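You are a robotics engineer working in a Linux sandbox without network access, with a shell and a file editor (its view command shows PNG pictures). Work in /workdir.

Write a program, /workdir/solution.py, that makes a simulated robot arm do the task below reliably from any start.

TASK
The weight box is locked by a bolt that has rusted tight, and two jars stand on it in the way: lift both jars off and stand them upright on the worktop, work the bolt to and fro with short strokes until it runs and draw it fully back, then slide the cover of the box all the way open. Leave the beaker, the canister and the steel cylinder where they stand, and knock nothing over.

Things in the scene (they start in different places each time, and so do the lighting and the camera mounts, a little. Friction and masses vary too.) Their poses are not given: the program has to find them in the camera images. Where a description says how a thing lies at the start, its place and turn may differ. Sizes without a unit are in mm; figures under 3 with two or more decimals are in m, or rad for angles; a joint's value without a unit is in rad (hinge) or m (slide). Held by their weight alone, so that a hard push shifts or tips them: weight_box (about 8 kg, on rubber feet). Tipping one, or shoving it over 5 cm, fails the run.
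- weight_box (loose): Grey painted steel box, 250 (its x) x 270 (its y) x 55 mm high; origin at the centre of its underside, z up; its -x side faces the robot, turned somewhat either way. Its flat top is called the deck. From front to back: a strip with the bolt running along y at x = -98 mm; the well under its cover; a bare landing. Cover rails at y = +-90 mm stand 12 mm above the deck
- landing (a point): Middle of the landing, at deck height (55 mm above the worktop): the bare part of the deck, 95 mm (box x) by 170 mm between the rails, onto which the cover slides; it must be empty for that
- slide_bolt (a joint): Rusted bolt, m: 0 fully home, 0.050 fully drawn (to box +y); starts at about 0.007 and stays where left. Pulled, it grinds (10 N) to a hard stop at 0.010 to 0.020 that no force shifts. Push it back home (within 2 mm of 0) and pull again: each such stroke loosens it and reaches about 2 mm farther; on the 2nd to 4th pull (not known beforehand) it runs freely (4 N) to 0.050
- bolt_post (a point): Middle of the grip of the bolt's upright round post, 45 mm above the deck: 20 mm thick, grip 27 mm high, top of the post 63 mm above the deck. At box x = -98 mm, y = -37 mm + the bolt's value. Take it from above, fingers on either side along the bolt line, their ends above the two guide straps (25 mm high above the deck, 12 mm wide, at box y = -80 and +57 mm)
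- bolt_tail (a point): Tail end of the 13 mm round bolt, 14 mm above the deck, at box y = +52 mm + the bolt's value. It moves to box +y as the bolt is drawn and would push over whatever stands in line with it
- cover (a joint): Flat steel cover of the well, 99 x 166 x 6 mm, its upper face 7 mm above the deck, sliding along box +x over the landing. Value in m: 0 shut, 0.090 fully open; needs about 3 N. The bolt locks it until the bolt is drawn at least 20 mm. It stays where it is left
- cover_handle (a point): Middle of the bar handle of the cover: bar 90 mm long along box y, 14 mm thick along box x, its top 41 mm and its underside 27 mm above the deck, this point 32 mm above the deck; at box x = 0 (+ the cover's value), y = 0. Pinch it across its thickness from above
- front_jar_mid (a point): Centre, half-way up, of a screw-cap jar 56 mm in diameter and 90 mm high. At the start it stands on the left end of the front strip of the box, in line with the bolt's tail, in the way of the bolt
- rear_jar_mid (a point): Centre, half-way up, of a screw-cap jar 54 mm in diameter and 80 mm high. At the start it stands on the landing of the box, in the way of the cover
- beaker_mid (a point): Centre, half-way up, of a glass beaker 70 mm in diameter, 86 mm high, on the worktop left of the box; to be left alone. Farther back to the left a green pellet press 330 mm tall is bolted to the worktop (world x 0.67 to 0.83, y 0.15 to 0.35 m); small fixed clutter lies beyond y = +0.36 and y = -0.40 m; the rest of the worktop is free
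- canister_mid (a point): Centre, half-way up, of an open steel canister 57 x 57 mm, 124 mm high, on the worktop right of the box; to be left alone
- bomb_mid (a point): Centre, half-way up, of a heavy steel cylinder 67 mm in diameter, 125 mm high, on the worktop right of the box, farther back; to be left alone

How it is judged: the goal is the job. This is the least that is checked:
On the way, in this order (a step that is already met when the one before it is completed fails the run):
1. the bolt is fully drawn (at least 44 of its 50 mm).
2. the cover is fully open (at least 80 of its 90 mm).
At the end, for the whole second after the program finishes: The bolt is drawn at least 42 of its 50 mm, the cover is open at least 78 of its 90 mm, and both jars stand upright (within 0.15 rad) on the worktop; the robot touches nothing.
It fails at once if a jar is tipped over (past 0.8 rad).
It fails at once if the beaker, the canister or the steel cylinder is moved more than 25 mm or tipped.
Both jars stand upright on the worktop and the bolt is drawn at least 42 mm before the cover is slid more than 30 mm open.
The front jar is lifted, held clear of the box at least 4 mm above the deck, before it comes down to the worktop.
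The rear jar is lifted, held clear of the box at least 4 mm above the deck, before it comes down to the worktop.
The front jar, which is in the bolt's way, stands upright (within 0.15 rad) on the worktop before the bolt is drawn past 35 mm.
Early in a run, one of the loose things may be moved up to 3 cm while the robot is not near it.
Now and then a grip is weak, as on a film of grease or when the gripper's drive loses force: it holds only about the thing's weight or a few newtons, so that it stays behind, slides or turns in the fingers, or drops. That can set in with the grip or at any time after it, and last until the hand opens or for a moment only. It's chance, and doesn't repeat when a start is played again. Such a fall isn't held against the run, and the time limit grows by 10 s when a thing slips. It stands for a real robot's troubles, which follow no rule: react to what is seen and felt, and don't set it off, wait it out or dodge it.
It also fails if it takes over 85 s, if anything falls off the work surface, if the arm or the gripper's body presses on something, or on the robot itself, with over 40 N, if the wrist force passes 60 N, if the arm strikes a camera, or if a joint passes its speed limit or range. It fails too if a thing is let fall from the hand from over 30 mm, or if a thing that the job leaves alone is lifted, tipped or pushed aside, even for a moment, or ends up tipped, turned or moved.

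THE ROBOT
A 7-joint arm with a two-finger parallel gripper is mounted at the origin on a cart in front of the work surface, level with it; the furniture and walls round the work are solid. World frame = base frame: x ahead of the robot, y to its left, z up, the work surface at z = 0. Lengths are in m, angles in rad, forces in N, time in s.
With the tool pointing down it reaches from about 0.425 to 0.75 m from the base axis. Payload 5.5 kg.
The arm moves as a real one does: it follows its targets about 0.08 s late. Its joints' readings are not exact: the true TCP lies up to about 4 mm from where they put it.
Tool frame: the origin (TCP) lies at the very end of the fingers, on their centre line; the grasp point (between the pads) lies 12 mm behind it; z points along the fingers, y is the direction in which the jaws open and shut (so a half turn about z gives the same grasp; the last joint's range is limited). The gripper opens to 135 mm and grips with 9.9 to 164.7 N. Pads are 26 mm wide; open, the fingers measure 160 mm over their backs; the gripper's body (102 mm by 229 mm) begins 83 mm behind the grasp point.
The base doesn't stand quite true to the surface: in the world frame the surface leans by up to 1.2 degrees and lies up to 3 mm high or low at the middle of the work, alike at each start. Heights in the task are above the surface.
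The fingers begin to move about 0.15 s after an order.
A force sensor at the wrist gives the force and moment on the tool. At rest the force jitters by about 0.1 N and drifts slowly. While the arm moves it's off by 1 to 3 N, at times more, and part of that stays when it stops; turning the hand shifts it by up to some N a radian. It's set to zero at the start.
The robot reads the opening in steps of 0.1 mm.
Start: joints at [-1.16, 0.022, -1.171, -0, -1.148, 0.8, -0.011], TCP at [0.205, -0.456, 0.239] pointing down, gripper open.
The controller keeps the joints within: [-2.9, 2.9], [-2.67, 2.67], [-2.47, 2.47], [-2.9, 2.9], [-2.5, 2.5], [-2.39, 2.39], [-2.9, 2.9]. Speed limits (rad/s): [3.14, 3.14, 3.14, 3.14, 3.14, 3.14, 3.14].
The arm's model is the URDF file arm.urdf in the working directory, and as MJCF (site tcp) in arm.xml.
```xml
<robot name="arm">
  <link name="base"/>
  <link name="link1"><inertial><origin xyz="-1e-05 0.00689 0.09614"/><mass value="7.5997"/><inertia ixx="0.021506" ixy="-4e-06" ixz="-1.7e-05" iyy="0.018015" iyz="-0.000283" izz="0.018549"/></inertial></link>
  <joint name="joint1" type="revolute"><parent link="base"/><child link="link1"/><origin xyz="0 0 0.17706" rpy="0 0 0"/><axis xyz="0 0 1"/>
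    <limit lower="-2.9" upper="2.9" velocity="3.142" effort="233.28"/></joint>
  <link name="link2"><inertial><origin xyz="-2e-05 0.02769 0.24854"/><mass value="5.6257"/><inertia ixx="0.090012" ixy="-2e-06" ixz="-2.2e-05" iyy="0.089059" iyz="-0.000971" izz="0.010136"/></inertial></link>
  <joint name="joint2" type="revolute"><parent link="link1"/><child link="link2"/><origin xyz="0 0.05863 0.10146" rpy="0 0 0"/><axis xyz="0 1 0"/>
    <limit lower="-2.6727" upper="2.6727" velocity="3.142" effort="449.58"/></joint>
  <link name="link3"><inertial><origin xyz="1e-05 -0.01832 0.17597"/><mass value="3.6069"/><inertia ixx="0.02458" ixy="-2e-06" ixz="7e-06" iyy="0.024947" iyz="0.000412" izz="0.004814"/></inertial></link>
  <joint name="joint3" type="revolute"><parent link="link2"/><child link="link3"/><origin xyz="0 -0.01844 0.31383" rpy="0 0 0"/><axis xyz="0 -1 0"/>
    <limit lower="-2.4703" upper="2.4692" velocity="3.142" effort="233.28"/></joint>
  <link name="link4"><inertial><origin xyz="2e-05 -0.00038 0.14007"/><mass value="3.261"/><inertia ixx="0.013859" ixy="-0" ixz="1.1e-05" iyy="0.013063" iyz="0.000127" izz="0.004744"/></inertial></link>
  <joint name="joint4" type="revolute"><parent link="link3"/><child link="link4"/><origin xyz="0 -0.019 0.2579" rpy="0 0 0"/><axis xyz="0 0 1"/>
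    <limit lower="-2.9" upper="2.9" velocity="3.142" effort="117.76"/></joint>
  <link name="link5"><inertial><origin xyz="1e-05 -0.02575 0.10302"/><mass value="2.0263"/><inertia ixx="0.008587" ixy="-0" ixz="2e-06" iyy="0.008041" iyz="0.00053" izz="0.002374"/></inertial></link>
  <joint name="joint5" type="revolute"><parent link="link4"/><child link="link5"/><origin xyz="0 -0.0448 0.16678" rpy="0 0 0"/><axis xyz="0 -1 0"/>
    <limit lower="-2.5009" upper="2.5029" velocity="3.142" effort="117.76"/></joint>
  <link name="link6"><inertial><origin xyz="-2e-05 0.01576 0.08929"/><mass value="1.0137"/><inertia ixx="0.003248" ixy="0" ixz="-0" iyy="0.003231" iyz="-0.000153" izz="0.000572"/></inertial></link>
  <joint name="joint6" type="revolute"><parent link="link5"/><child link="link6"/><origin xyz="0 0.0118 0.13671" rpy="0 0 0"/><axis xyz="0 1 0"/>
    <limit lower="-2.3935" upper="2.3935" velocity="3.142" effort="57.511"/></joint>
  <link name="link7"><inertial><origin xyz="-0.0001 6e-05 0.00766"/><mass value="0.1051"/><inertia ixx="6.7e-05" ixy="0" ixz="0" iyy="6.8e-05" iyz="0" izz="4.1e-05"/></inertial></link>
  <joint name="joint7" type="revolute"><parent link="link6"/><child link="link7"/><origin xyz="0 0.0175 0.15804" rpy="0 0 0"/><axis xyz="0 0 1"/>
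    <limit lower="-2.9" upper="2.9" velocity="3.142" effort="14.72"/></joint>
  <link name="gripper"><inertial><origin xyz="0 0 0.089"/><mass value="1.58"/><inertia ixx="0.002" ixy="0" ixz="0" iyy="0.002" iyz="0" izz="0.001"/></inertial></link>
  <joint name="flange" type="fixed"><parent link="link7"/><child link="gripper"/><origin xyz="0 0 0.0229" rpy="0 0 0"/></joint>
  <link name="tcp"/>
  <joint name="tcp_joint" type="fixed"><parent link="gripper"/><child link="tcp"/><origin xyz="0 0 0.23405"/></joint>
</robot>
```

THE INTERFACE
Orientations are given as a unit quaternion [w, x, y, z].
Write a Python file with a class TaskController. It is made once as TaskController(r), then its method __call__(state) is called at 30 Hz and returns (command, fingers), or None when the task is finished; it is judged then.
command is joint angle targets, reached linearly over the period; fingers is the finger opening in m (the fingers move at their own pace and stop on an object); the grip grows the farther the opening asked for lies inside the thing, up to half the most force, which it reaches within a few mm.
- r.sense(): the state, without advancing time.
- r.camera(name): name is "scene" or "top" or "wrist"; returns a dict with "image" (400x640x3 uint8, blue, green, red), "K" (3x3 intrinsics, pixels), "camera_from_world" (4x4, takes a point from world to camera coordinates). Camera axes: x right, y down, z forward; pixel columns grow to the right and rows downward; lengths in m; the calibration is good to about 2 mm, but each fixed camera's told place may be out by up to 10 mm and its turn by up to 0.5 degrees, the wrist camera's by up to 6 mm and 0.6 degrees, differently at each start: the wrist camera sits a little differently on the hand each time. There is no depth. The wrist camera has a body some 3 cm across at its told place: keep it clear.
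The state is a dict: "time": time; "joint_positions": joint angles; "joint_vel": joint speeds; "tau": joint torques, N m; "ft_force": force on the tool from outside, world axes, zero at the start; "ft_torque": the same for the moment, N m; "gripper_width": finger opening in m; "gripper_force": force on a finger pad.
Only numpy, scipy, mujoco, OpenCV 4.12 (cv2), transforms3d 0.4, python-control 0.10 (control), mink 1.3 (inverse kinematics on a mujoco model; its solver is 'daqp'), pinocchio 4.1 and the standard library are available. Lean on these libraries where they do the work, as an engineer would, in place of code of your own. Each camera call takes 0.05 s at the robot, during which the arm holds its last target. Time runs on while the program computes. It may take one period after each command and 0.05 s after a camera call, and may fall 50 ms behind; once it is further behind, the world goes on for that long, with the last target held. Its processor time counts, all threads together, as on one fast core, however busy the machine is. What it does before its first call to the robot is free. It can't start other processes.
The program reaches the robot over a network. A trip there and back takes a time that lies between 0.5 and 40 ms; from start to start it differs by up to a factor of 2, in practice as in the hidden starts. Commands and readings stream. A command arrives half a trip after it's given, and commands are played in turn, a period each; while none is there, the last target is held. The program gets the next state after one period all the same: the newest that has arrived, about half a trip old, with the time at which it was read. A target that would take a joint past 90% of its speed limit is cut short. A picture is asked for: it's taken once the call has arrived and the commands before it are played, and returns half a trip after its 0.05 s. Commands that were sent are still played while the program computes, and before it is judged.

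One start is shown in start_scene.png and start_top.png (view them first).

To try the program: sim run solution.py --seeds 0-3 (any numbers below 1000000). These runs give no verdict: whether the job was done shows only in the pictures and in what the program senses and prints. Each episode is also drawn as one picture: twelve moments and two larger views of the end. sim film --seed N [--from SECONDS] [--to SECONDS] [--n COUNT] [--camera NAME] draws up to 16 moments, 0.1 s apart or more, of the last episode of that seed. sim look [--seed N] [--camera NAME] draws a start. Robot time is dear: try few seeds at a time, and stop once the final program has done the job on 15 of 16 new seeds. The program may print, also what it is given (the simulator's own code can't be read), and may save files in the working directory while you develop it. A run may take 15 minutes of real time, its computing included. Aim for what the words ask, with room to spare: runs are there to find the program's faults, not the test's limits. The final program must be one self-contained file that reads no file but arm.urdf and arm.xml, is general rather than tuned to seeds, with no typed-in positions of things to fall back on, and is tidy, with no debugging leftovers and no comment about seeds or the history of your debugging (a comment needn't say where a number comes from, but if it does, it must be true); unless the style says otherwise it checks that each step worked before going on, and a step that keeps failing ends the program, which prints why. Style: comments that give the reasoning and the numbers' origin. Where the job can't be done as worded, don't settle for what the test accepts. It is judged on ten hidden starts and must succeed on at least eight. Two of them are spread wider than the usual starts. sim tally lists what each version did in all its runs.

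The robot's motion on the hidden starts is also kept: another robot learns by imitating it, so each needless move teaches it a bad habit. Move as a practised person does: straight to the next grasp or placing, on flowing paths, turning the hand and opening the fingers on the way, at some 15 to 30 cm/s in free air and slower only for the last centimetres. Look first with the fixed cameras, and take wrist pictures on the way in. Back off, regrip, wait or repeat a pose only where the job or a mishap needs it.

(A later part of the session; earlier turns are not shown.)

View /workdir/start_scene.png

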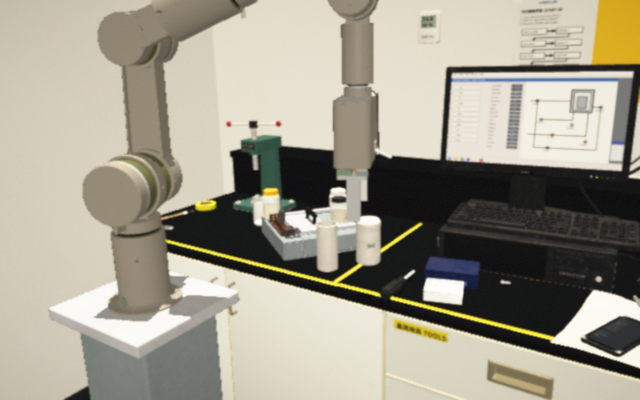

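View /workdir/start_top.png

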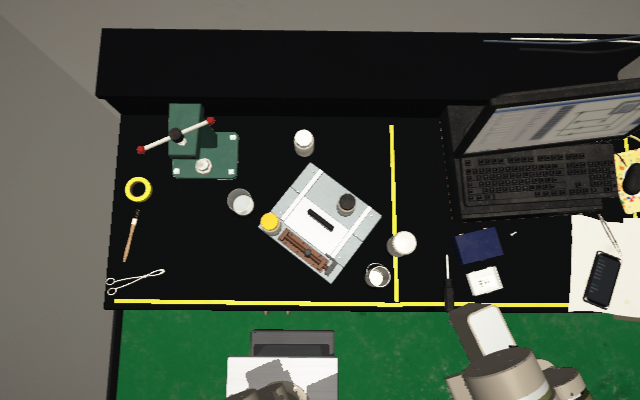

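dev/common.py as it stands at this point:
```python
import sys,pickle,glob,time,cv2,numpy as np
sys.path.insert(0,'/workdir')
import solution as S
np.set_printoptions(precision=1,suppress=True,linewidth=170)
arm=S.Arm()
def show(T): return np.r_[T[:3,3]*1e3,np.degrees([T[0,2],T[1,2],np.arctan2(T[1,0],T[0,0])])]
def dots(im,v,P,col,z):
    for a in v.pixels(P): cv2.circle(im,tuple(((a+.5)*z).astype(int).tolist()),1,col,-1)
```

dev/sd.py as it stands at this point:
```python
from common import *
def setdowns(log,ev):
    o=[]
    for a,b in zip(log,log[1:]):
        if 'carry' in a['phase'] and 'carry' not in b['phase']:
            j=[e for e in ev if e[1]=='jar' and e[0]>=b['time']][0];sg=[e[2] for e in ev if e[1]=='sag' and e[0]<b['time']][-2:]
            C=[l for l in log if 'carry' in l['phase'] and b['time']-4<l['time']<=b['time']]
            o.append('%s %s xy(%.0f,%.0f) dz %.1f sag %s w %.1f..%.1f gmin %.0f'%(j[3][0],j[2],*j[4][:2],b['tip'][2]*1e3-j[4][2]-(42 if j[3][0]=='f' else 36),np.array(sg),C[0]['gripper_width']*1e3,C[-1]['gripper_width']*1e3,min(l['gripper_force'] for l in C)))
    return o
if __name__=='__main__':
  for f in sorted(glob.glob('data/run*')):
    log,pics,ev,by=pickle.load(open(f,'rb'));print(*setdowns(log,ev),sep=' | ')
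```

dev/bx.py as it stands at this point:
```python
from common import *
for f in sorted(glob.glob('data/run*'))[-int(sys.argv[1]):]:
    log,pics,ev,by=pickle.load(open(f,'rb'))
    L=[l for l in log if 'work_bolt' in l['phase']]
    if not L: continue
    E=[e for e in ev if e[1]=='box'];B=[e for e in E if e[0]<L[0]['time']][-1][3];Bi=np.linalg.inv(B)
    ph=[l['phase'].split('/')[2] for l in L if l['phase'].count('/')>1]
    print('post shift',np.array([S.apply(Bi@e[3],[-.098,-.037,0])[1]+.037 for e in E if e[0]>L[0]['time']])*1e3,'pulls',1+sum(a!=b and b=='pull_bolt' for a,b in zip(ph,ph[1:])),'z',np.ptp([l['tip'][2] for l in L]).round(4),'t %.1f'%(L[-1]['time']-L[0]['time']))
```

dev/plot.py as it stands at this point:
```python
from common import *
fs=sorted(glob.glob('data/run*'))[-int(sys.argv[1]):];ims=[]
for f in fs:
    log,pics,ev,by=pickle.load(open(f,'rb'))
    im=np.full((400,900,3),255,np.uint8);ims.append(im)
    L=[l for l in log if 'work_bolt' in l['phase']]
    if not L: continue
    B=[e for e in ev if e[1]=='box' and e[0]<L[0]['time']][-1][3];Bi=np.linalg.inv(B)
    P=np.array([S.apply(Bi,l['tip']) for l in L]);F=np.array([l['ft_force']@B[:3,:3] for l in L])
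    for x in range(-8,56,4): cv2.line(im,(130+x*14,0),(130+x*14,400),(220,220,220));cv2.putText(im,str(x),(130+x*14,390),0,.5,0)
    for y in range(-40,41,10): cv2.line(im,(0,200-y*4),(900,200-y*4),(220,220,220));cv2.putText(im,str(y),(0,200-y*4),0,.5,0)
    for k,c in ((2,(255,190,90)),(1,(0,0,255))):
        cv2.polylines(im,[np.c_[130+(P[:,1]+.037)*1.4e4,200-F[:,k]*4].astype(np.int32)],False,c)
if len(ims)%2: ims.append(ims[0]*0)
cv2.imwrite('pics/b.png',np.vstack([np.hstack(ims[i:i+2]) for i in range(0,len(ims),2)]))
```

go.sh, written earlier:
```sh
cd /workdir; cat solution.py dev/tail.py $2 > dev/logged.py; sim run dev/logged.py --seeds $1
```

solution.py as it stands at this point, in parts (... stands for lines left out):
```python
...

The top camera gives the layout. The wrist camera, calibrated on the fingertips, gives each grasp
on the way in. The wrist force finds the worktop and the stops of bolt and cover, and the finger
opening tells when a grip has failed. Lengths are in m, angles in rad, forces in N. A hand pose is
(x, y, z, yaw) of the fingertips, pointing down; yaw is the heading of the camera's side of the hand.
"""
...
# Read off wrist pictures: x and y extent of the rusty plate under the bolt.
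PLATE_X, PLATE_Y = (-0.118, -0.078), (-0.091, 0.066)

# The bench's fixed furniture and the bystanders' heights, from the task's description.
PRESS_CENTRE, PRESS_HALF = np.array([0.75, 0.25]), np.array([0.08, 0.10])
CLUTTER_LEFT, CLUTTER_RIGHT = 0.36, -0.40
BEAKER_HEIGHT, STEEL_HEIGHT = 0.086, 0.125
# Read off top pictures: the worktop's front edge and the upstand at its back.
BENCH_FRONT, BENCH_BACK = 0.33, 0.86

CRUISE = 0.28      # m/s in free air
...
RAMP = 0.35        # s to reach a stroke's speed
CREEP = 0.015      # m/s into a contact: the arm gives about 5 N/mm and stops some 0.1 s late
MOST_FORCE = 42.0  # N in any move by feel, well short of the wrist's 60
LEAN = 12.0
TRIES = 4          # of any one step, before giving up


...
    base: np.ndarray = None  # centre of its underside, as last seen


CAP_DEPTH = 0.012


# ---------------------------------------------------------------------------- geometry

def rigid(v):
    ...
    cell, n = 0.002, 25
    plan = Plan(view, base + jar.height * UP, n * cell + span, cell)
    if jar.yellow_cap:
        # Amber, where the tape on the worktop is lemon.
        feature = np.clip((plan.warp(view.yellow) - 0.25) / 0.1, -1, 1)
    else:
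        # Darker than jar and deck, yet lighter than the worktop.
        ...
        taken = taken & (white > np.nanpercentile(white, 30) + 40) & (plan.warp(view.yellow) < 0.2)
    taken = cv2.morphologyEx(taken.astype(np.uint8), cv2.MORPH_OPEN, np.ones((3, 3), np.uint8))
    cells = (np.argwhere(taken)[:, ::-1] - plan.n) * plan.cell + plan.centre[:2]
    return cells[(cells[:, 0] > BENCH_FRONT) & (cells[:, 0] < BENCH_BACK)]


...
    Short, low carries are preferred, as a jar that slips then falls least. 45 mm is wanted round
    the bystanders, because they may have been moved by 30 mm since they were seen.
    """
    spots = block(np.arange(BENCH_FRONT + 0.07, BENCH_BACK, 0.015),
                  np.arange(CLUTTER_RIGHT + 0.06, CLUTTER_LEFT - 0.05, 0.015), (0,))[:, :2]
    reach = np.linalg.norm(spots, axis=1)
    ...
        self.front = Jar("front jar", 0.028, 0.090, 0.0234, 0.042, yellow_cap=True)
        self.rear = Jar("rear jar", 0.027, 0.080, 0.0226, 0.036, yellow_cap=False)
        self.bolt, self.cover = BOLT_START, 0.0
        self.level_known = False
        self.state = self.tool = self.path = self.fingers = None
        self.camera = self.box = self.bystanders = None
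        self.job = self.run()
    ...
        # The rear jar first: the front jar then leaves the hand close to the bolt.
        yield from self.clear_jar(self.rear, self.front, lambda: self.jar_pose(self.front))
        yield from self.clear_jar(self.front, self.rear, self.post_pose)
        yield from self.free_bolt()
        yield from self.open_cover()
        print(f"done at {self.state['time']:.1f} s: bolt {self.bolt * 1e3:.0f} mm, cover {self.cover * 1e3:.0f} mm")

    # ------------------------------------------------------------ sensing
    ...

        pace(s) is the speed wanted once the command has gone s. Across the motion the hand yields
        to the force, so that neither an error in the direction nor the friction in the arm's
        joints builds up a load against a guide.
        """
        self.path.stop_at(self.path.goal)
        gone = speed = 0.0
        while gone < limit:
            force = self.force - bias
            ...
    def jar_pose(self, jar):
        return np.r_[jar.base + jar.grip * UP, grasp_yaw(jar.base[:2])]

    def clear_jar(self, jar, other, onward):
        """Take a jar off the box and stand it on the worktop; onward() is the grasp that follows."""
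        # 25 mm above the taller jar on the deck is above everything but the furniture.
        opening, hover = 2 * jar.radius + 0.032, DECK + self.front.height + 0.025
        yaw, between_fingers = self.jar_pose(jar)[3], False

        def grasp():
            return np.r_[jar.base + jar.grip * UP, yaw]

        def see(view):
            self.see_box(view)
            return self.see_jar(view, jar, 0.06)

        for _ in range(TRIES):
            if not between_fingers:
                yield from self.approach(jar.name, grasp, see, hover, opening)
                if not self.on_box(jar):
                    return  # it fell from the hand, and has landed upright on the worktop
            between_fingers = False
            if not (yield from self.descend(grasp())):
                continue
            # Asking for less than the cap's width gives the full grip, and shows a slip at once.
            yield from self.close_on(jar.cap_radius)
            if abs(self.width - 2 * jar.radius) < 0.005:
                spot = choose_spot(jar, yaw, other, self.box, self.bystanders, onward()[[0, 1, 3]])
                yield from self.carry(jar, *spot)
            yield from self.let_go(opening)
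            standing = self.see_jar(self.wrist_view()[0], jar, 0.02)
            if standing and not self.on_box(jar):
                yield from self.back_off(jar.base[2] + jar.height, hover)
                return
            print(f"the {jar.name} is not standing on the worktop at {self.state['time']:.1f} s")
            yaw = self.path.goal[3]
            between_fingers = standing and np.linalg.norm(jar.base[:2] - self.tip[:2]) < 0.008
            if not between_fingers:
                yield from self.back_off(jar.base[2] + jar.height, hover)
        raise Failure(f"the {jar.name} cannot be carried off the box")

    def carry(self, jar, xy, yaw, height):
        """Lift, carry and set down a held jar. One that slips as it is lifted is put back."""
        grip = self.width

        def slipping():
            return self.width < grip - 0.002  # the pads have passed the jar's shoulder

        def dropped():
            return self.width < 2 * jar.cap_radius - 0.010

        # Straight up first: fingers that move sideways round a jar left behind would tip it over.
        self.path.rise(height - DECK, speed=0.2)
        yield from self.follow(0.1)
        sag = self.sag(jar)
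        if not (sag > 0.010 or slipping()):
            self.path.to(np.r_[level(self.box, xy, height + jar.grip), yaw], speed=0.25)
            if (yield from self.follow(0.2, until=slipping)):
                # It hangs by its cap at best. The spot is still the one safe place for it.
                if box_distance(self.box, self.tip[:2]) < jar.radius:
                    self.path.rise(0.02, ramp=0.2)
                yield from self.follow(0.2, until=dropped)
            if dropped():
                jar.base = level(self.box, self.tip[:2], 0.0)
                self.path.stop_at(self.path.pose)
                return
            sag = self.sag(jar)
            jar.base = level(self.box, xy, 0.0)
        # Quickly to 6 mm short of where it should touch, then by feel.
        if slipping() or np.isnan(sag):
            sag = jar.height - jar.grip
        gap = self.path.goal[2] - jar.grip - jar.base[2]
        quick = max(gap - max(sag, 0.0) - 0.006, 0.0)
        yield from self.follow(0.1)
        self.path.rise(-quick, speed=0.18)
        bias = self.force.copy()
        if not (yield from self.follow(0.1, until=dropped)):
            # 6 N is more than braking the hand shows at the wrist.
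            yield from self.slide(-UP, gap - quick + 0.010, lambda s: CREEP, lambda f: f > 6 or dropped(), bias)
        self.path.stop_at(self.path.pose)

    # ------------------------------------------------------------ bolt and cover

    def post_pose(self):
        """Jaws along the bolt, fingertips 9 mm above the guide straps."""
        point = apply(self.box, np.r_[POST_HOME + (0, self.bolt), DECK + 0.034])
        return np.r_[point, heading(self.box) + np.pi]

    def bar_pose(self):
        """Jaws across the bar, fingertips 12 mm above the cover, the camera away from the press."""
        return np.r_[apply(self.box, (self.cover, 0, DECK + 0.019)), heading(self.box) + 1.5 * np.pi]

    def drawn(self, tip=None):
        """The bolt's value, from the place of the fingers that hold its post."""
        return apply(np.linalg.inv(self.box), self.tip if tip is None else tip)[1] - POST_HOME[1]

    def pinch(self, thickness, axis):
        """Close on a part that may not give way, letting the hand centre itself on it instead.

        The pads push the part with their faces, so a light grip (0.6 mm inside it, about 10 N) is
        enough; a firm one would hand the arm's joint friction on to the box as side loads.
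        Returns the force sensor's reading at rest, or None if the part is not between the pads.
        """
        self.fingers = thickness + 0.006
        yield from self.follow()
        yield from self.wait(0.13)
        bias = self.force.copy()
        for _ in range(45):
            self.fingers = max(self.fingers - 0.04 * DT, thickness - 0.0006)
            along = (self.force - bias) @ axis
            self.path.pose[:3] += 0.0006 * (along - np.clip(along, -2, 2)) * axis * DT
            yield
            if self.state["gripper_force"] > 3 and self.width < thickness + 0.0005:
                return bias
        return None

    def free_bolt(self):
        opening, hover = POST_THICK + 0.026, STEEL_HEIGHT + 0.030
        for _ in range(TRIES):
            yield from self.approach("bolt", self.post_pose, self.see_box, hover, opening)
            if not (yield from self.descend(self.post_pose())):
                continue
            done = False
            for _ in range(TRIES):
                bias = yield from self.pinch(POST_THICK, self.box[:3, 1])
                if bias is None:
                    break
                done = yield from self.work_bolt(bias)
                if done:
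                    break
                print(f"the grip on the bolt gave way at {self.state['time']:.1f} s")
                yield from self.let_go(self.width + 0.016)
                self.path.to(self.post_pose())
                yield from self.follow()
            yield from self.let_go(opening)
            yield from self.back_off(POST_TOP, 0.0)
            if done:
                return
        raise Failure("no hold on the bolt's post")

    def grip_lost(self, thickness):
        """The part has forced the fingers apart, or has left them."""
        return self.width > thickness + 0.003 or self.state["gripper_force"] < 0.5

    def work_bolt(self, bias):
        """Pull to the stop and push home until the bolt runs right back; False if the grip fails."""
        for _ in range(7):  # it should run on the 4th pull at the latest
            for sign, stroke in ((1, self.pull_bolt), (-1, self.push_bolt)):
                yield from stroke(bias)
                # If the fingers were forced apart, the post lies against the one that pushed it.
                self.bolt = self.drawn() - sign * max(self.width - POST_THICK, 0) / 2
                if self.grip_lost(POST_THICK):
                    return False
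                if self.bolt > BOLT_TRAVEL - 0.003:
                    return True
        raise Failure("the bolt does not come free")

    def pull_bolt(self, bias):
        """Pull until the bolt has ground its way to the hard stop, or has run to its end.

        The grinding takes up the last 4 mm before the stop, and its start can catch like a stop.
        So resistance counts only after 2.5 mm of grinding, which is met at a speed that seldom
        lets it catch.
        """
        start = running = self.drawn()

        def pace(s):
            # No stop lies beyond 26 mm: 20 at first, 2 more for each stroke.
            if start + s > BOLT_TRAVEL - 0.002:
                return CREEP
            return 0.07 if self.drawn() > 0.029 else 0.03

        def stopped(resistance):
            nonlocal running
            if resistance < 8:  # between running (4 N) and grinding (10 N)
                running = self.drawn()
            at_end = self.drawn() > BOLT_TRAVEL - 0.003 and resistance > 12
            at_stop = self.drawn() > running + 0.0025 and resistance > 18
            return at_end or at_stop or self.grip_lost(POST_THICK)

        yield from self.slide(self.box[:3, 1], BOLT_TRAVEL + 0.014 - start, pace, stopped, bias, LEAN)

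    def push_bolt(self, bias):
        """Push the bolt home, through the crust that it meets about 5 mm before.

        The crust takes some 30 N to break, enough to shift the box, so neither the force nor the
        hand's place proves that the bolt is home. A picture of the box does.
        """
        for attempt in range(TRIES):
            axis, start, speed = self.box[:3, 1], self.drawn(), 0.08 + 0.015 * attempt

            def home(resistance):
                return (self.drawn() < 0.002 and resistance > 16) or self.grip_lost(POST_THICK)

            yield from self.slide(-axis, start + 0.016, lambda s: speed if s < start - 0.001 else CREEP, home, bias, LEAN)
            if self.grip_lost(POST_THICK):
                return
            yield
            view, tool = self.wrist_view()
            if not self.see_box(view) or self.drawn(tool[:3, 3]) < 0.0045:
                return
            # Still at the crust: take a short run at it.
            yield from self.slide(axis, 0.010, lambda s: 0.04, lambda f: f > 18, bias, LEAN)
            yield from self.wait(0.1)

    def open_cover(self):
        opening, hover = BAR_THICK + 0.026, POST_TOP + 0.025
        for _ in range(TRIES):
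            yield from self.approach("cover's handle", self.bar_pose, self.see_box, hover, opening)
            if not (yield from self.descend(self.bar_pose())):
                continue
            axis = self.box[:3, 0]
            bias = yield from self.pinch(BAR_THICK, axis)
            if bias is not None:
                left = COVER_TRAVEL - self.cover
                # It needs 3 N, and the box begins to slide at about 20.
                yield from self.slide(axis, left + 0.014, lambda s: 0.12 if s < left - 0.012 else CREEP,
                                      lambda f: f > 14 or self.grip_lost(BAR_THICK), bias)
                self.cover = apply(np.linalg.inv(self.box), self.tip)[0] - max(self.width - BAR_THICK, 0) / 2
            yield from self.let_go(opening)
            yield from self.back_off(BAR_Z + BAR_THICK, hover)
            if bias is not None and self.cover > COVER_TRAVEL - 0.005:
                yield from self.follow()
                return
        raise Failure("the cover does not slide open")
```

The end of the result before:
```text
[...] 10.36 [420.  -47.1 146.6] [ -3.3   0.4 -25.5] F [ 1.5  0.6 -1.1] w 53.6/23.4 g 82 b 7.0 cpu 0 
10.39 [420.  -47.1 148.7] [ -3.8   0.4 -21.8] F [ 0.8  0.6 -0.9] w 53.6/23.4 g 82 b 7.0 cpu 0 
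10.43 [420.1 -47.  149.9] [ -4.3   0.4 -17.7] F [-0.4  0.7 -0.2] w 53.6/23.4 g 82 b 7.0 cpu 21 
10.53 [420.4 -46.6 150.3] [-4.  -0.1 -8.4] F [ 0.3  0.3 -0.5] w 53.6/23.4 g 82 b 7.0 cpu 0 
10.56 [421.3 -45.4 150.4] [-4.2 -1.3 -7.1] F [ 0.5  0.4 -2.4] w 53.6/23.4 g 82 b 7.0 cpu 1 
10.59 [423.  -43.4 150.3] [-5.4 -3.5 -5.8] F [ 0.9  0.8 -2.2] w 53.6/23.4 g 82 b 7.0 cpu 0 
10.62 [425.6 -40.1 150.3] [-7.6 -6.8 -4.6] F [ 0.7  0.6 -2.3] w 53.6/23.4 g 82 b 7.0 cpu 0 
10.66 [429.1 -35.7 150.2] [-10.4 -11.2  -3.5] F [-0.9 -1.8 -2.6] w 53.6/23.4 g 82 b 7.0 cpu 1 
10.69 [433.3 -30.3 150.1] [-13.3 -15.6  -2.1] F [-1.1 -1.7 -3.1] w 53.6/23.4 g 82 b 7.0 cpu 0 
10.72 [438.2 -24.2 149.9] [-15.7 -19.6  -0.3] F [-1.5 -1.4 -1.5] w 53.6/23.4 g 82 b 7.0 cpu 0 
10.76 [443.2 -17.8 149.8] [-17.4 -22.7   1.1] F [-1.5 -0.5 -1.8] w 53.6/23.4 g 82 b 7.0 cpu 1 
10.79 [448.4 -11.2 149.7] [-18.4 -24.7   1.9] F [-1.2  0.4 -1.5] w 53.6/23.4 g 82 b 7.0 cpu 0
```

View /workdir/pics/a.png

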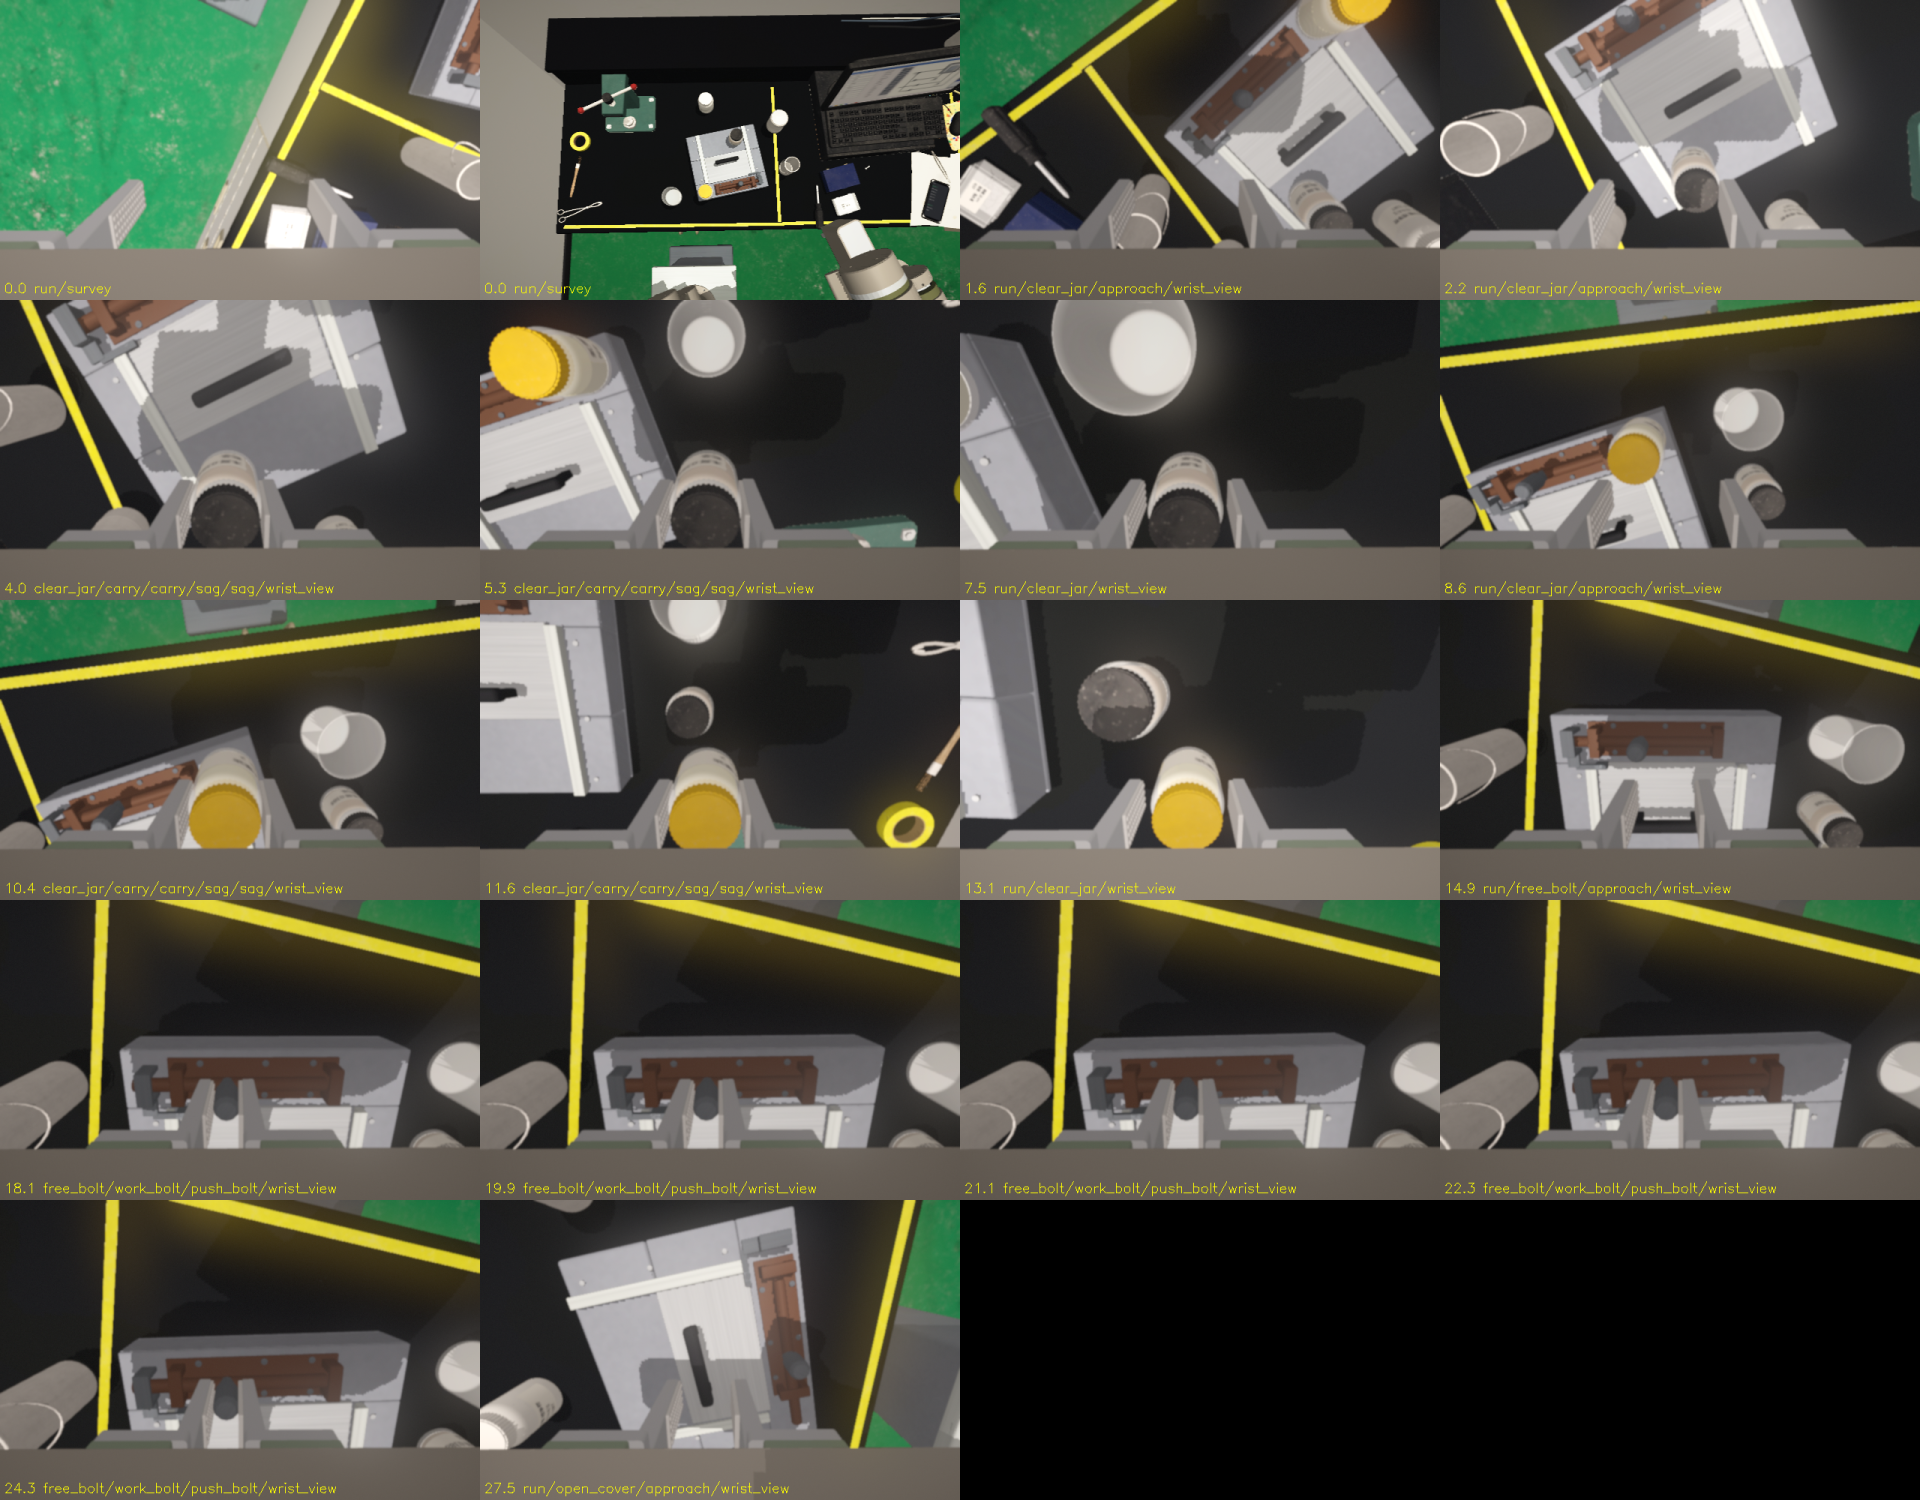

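```bash
cd /workdir; python - <<'E'
s=open('solution.py').read()
def between(a,b,new):
    global s
    i=s.index(a);j=s.index(b,i) if b else len(s);s=s[:i]+new+s[j:]
def rep(a,b):
    global s
    assert a in s,a
    s=s.replace(a,b)
rep("BENCH_FRONT, BENCH_BACK = 0.33, 0.86","BENCH_FRONT, BENCH_BACK = 0.28, 0.88")
rep("np.arange(BENCH_FRONT + 0.07, BENCH_BACK, 0.015)","np.arange(BENCH_FRONT + 0.10, BENCH_BACK, 0.015)")
rep("(cells[:, 0] > BENCH_FRONT) &","(cells[:, 0] > BENCH_FRONT + 0.03) &")
rep("LEAN = 12.0\n","LEAN = 12.0        # N down on the post: without it the box's feet slip at 20 to 30 N sideways\n")
rep("opening tells when a grip has failed","opening and pad force tell when a grip fails")
rep("        # Amber, where the tape on the worktop is lemon.\n","        # The tape on the worktop is yellow too, but too narrow to fill the template.\n")
rep('''

CAP_DEPTH = 0.012
''','')
rep("# The bench's fixed","CAP_DEPTH = 0.012  # height of the jars' caps, matched to wrist pictures\n\n# The bench's fixed")
rep("        self.path.stop_at(self.path.goal)\n        gone = speed","        gone = speed")
rep('''joints builds up a load against a guide.
''','''joints builds up a load against a guide. It aims to press down with the force lean.
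''')
rep("        self.level_known = False\n","        self.level_known = self.pushing_home = False\n")
between("    def clear_jar(",None,'''    def clear_jar(self, jar, other, onward):
        """Take a jar off the box and stand it on the worktop; onward() is the grasp that follows."""
        # 25 mm above the taller jar on the deck is above everything but the furniture.
        opening, hover = 2 * jar.radius + 0.032, DECK + self.front.height + 0.025
        yaw, between_fingers = self.jar_pose(jar)[3], False

        def grasp():
            return np.r_[jar.base + jar.grip * UP, yaw]

        def see(view):
            self.see_box(view)
            return self.see_jar(view, jar, 0.06)

        for _ in range(TRIES + 2):
            if not between_fingers:
                yield from self.approach(jar.name, grasp, see, hover, opening)
                if not self.on_box(jar):
                    return  # it fell from the hand, and has landed upright on the worktop
            between_fingers = False
            if not (yield from self.descend(grasp())):
                continue
            # Asking for less than the cap's width gives the full grip, and shows a slip at once.
            yield from self.close_on(jar.cap_radius)
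            if abs(self.width - 2 * jar.radius) < 0.005 and not self.grip_weak():
                spot = choose_spot(jar, yaw, other, self.box, self.bystanders, onward()[[0, 1, 3]])
                yield from self.carry(jar, *spot)
            yield from self.let_go(opening)
            standing = self.see_jar(self.wrist_view()[0], jar, 0.02)
            if standing and not self.on_box(jar):
                yield from self.back_off(jar.base[2] + jar.height, hover)
                return
            print(f"the grip on the {jar.name} failed at {self.state['time']:.1f} s")
            yaw = self.path.goal[3]
            between_fingers = standing and np.linalg.norm(jar.base[:2] - self.tip[:2]) < 0.008
            if not between_fingers:
                yield from self.back_off(jar.base[2] + jar.height, hover)
        raise Failure(f"the {jar.name} cannot be carried off the box")

    def grip_weak(self):
        """A pad presses with less than half of the 82 N that a full grip gives."""
        return self.state["gripper_force"] < 40

    def dropped(self, jar):
        return self.width < 2 * jar.cap_radius - 0.010

    def carry(self, jar, xy, yaw, height):
        """Lift, carry and set down a held jar. One that is not held well when lifted is put back."""
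        grip = self.width

        def past_shoulder():
            return self.width < grip - 0.002

        # Straight up first: fingers that move sideways round a jar left behind would tip it over.
        self.path.rise(height - DECK, speed=0.2)
        yield from self.follow(0.1)
        sag = self.sag(jar)
        if not (sag > 0.010 or past_shoulder() or self.grip_weak()):
            self.path.to(np.r_[level(self.box, xy, height + jar.grip), yaw], speed=0.25)
            if (yield from self.follow(0.2, until=past_shoulder)):
                # It hangs by its cap at best. The spot is still the one safe place for it.
                if box_distance(self.box, self.tip[:2]) < jar.radius:
                    self.path.rise(0.02, ramp=0.2)
                yield from self.follow(0.2, until=lambda: self.dropped(jar))
            if self.dropped(jar):
                jar.base = level(self.box, self.tip[:2], 0.0)
                self.path.stop_at(self.path.pose)
                return
            sag = self.sag(jar)
            jar.base = level(self.box, xy, 0.0)
        yield from self.set_down(jar, jar.height - jar.grip if past_shoulder() or np.isnan(sag) else sag)

    def set_down(self, jar, sag):
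        """Lower a jar until it is felt to stand: quickly to 6 mm short of that, then creeping.

        Meeting the worktop takes about 1 N per mm/s. So once the grip is felt to be weak, and the
        jar may be sinking unseen, the creeping begins as much earlier as the jar can sink.
        """
        bias, down = self.force.copy(), jar.base[2] + jar.grip
        for wary in (self.grip_weak(), True):
            gap, slow = self.path.goal[2] - down, 0.006 + max(sag, 0.028 if wary else 0.0)

            def pace(s):
                return np.clip(np.sqrt(2 * 0.4 * max(gap - slow - s, 0)), 0.025 if wary else CREEP, 0.2)

            def ended(resistance):
                # 6 N is more than the sensor errs by in motion; higher up, leave it wider room.
                touching = resistance > (6 if self.tip[2] - down < slow + 0.005 else 15)
                return touching or self.dropped(jar) or (self.grip_weak() and not wary)

            cut_short = yield from self.slide(-UP, gap + 0.008, pace, ended, bias)
            if wary or not cut_short or self.dropped(jar) or not self.grip_weak():
                return
            yield from self.wait(0.2)  # braking shows at the wrist like a contact

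    # ------------------------------------------------------------ bolt and cover

    def post_pose(self):
        """Jaws along the bolt, fingertips 9 mm above the guide straps."""
        point = apply(self.box, np.r_[POST_HOME + (0, self.bolt), DECK + 0.034])
        return np.r_[point, heading(self.box) + np.pi]

    def bar_pose(self):
        """Jaws across the bar, fingertips 12 mm above the cover, the camera away from the press."""
        return np.r_[apply(self.box, (self.cover, 0, DECK + 0.019)), heading(self.box) + 1.5 * np.pi]

    def operate(self, what, pose, thickness, squeeze, top, hover, work):
        """Pinch a part of the box at pose() and run work(bias) on it, regripping until it is True."""
        opening = thickness + 0.026
        for _ in range(TRIES):
            yield from self.approach(what, pose, self.see_box, hover, opening)
            if not (yield from self.descend(pose())):
                continue
            done = False
            for _ in range(TRIES):
                bias = yield from self.pinch(thickness, squeeze)
                if bias is None:
                    break
                done = yield from work(bias)
                if done:
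                    break
                print(f"the grip on the {what} gave way at {self.state['time']:.1f} s")
                yield from self.let_go(max(self.width + 0.012, opening))
                self.path.to(pose())
                yield from self.follow()
            yield from self.let_go(max(self.width + 0.004, opening))
            yield from self.back_off(top, 0.0)
            if done:
                return
        raise Failure(f"no hold on the {what}")

    def pinch(self, thickness, squeeze):
        """Close on a part that may not give way, letting the hand centre itself on it instead.

        The pads push the part with their faces, so a light grip of about 10 N is enough; a firm
        one would hand the arm's joint friction on to the box as side loads.
        Returns the force sensor's reading at rest, or None if the part is not between the pads.
        """
        self.fingers = thickness + 0.006
        yield from self.follow()
        yield from self.wait(0.13)
        bias, jaws = self.force.copy(), self.tool[:3, 1]
        for _ in range(45):
            self.fingers = max(self.fingers - 0.04 * DT, thickness - squeeze)
            along = (self.force - bias) @ jaws
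            self.path.pose[:3] += 0.0006 * (along - np.clip(along, -2, 2)) * jaws * DT
            yield
            if self.state["gripper_force"] > 3 and self.width < thickness + 0.0005:
                return bias
        return None

    def grip_lost(self, thickness):
        """The part has forced the fingers apart, or has left them."""
        return self.width > thickness + 0.003 or self.state["gripper_force"] < 0.5

    def drawn(self, tip=None):
        """The bolt's value, from the place of the fingers that hold its post."""
        return apply(np.linalg.inv(self.box), self.tip if tip is None else tip)[1] - POST_HOME[1]

    def work_bolt(self, bias):
        """Pull to the stop and push home until the bolt runs right back; False if the grip fails."""
        for _ in range(14):  # strokes; 7 should do, as it runs on the 4th pull at the latest
            yield from (self.push_bolt if self.pushing_home else self.pull_bolt)(bias)
            # If the fingers were forced apart, the post lies against the one that pushed it.
            behind = max(self.width - POST_THICK, 0) / 2
            self.bolt = self.drawn() + (behind if self.pushing_home else -behind)
            if self.grip_lost(POST_THICK):
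                return False
            if self.bolt > BOLT_TRAVEL - 0.003:
                return True
            # No rusty stop lies beyond 26 mm (20, and 2 more a stroke): past them, only pull.
            self.pushing_home = not self.pushing_home and self.bolt < 0.032
        raise Failure("the bolt does not come free")

    def pull_bolt(self, bias):
        """Pull until the bolt has ground its way to the hard stop, or has run to its end.

        The force record shows the grinding over the last 4 mm before the stop, and its start can
        catch like a stop. So resistance counts only after 2.5 mm of grinding.
        """
        start = running = self.drawn()

        def pace(s):
            if start + s > BOLT_TRAVEL - 0.002:
                return CREEP
            return 0.07 if self.drawn() > 0.027 else 0.03

        def stopped(resistance):
            nonlocal running
            if resistance < 8:  # between running (4 N) and grinding (10 N)
                running = self.drawn()
            at_end = self.drawn() > BOLT_TRAVEL - 0.003 and resistance > 12
            at_stop = self.drawn() > running + 0.0025 and resistance > 18
            return at_end or at_stop or self.grip_lost(POST_THICK)

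        yield from self.slide(self.box[:3, 1], BOLT_TRAVEL + 0.014 - start, pace, stopped, bias, LEAN)

    def push_bolt(self, bias):
        """Push the bolt home, through the crust that the force record shows about 5 mm before.

        The crust takes some 30 N to break, which held steadily would shift the box. A brisk stroke
        breaks it against the box's inertia. Neither the force nor the hand's place then proves
        that the bolt is home, but a picture of the box does.
        """
        def home(resistance):
            return (self.drawn() < 0.002 and resistance > 16) or self.grip_lost(POST_THICK)

        for attempt in range(TRIES):
            axis = self.box[:3, 1]
            if self.drawn() < 0.010:  # too close to the crust for a run at it
                yield from self.slide(axis, 0.010, lambda s: 0.04, lambda f: f > 18, bias, LEAN)
                yield from self.wait(0.1)
            start, speed = self.drawn(), 0.08 + 0.01 * attempt
            yield from self.slide(-axis, start + 0.016, lambda s: speed if s < start - 0.001 else CREEP,
                                  home, bias, LEAN)
            if self.grip_lost(POST_THICK):
                return
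            yield
            view, tool = self.wrist_view()
            if not self.see_box(view) or self.drawn(tool[:3, 3]) < 0.003:
                return
        raise Failure("the bolt does not go home")

    def slide_cover(self, bias):
        """Slide the cover to its far stop; False if the hand is stopped or loses it short of that."""
        left = COVER_TRAVEL - self.cover
        # It needs 3 N, so 14 N is its stop, and still too little to shift the box.
        yield from self.slide(self.box[:3, 0], left + 0.014,
                              lambda s: min(0.12, 0.03 + 6 * s) if s < left - 0.010 else CREEP,
                              lambda f: f > 14 or self.grip_lost(BAR_THICK), bias)
        self.cover = apply(np.linalg.inv(self.box), self.tip)[0] - max(self.width - BAR_THICK, 0) / 2
        return self.cover > COVER_TRAVEL - 0.004
''')
rep('''        yield from self.free_bolt()
        yield from self.open_cover()
''','''        # Each squeeze is what gives a grip of about 10 N. On the way to the bolt the fingertips
        # may cross the steel things; on the way to the cover, only the post.
        yield from self.operate("bolt", self.post_pose, POST_THICK, 0.0006, POST_TOP,
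                                STEEL_HEIGHT + 0.030, self.work_bolt)
        yield from self.operate("cover", self.bar_pose, BAR_THICK, 0.0003, BAR_Z + BAR_THICK / 2,
                                POST_TOP + 0.025, self.slide_cover)
        yield from self.follow()
''')
open('solution.py','w').write(s)
E
cat > dev/sum.py <<'E'
from common import *
from sd import setdowns
for f in sorted(glob.glob('data/run*'))[-int(sys.argv[1]):]:
    log,pics,ev,by=pickle.load(open(f,'rb'))
    E=[e for e in ev if e[1]=='box'];print('T %.1f'%log[-1]['time'],'box',show(E[1][3]),'moved',(E[-1][3]-E[0][3])[:2,3]*1e3,'fails',[(e[0],e[1]) for e in ev if e[2] is False],'pics',len(pics))
    print('   ',*setdowns(log,ev),sep=' | ')
    pk={}
    for l in log:
        k=[w for w in ('push_bolt','pull_bolt','slide_cover','set_down','pinch','descend','') if w in l['phase']][0];pk[k]=max(pk.get(k,0),round(float(np.linalg.norm(l['ft_force']))))
    print('    ',pk,'homepics',sum('push_bolt' in p['where'] for p in pics),[(e[2].round().tolist(),e[3],round(e[4],3)) for e in ev if e[1]=='spot'])
E
bash dev/go.sh 3-6; python dev/sum.py 4; python dev/bx.py 4; python dev/plot.py 4
```

View /workdir/pics/b.png

```text
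seed 3: ran (5.62 s)
  peaks (forces smoothed over 0.04 s; joint_speed as a share of its limit): {'wrist_N': 3.99, 'joint_speed': 0.18}
  printed:
    stopped at 4.3 s: the wrist camera cannot place the rear jar
seed 4: ran (20.42 s)
  peaks (forces smoothed over 0.04 s; joint_speed as a share of its limit): {'wrist_N': 49.5, 'joint_speed': 0.32}
  printed:
    the grip on the rear jar failed at 8.0 s
    stopped at 19.0 s: the bolt does not go home
seed 5: ran (19.16 s)
  peaks (forces smoothed over 0.04 s; joint_speed as a share of its limit): {'wrist_N': 44.08, 'joint_speed': 0.24}
  printed:
    stopped at 17.8 s: the bolt does not go home
seed 6: ran (21.56 s)
  peaks (forces smoothed over 0.04 s; joint_speed as a share of its limit): {'wrist_N': 44.06, 'joint_speed': 0.28}
  printed:
    stopped at 20.2 s: the bolt does not go home
seed 3 drawn, picture: /workdir/pics/film_18_3.png
seed 4 drawn, picture: /workdir/pics/film_18_4.png
seed 5 drawn, picture: /workdir/pics/film_18_5.png
seed 6 drawn, picture: /workdir/pics/film_18_6.png
4 run
T 4.3 box [568.3 -22.6  -7.4   0.4   1.    0.9] moved [ 1.4 -0.7] fails [(2.425, 'jar'), (2.9, 'jar'), (3.3667, 'jar'), (3.8333, 'jar')] pics 7
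   
     {'': 4} homepics 0 []
T 19.0 box [ 559.8 -155.3   -6.1   -0.1    0.2  -11.5] moved [-0.3 -0.7] fails [(7.9833, 'jar'), (8.6917, 'box')] pics 17
    | r False xy(470,185) dz -5.4 sag [-0.2  0.8] w 52.3..52.3 gmin 82 | f True xy(424,96) dz -1.9 sag [1.6 2.7] w 53.8..53.8 gmin 82
     {'': 53, 'descend': 5, 'set_down': 4, 'pinch': 5, 'pull_bolt': 40, 'push_bolt': 53} homepics 4 [([470.0, 185.0], 156, np.float64(0.114)), ([425.0, 95.0], 208, np.float64(0.114))]
T 20.2 box [533.6 -90.6  -6.5   0.3   1.  -10.1] moved [-1.2 -5.1] fails [] pics 17
    | r True xy(575,141) dz -0.2 sag [-0.2  0.4] w 51.2..51.2 gmin 82 | f True xy(380,247) dz -1.0 sag [-1.9 -0.6] w 54.1..54.1 gmin 82
     {'': 46, 'descend': 5, 'set_down': 5, 'pinch': 5, 'pull_bolt': 41, 'push_bolt': 46} homepics 5 [([575.0, 140.0], 179, np.float64(0.105)), ([380.0, 245.0], 168, np.float64(0.114))]
T 17.8 box [559.7 -60.6  -6.8   0.3   0.7 -22.1] moved [ 0.  -3.2] fails [] pics 16
    | r True xy(696,-234) dz 2.4 sag [-0.3  1.4] w 52.2..52.2 gmin 82 | f True xy(424,96) dz -0.9 sag [-0.3  2.2] w 53.5..53.5 gmin 82
     {'': 39, 'descend': 4, 'set_down': 5, 'pinch': 5, 'pull_bolt': 41, 'push_bolt': 47} homepics 4 [([695.0, -235.0], 191, np.float64(0.105)), ([425.0, 95.0], 178, np.float64(0.105))]
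post shift [-0.  -0.1 -0.  -1.3] pulls 1 z 0.0016 t 1.8
post shift [ 2.3 -0.4 -3.2 -5.5 -7.4] pulls 2 z 0.0021 t 4.1
post shift [ 0.2  0.2 -0.8 -3.4] pulls 1 z 0.0031 t 2.3
```

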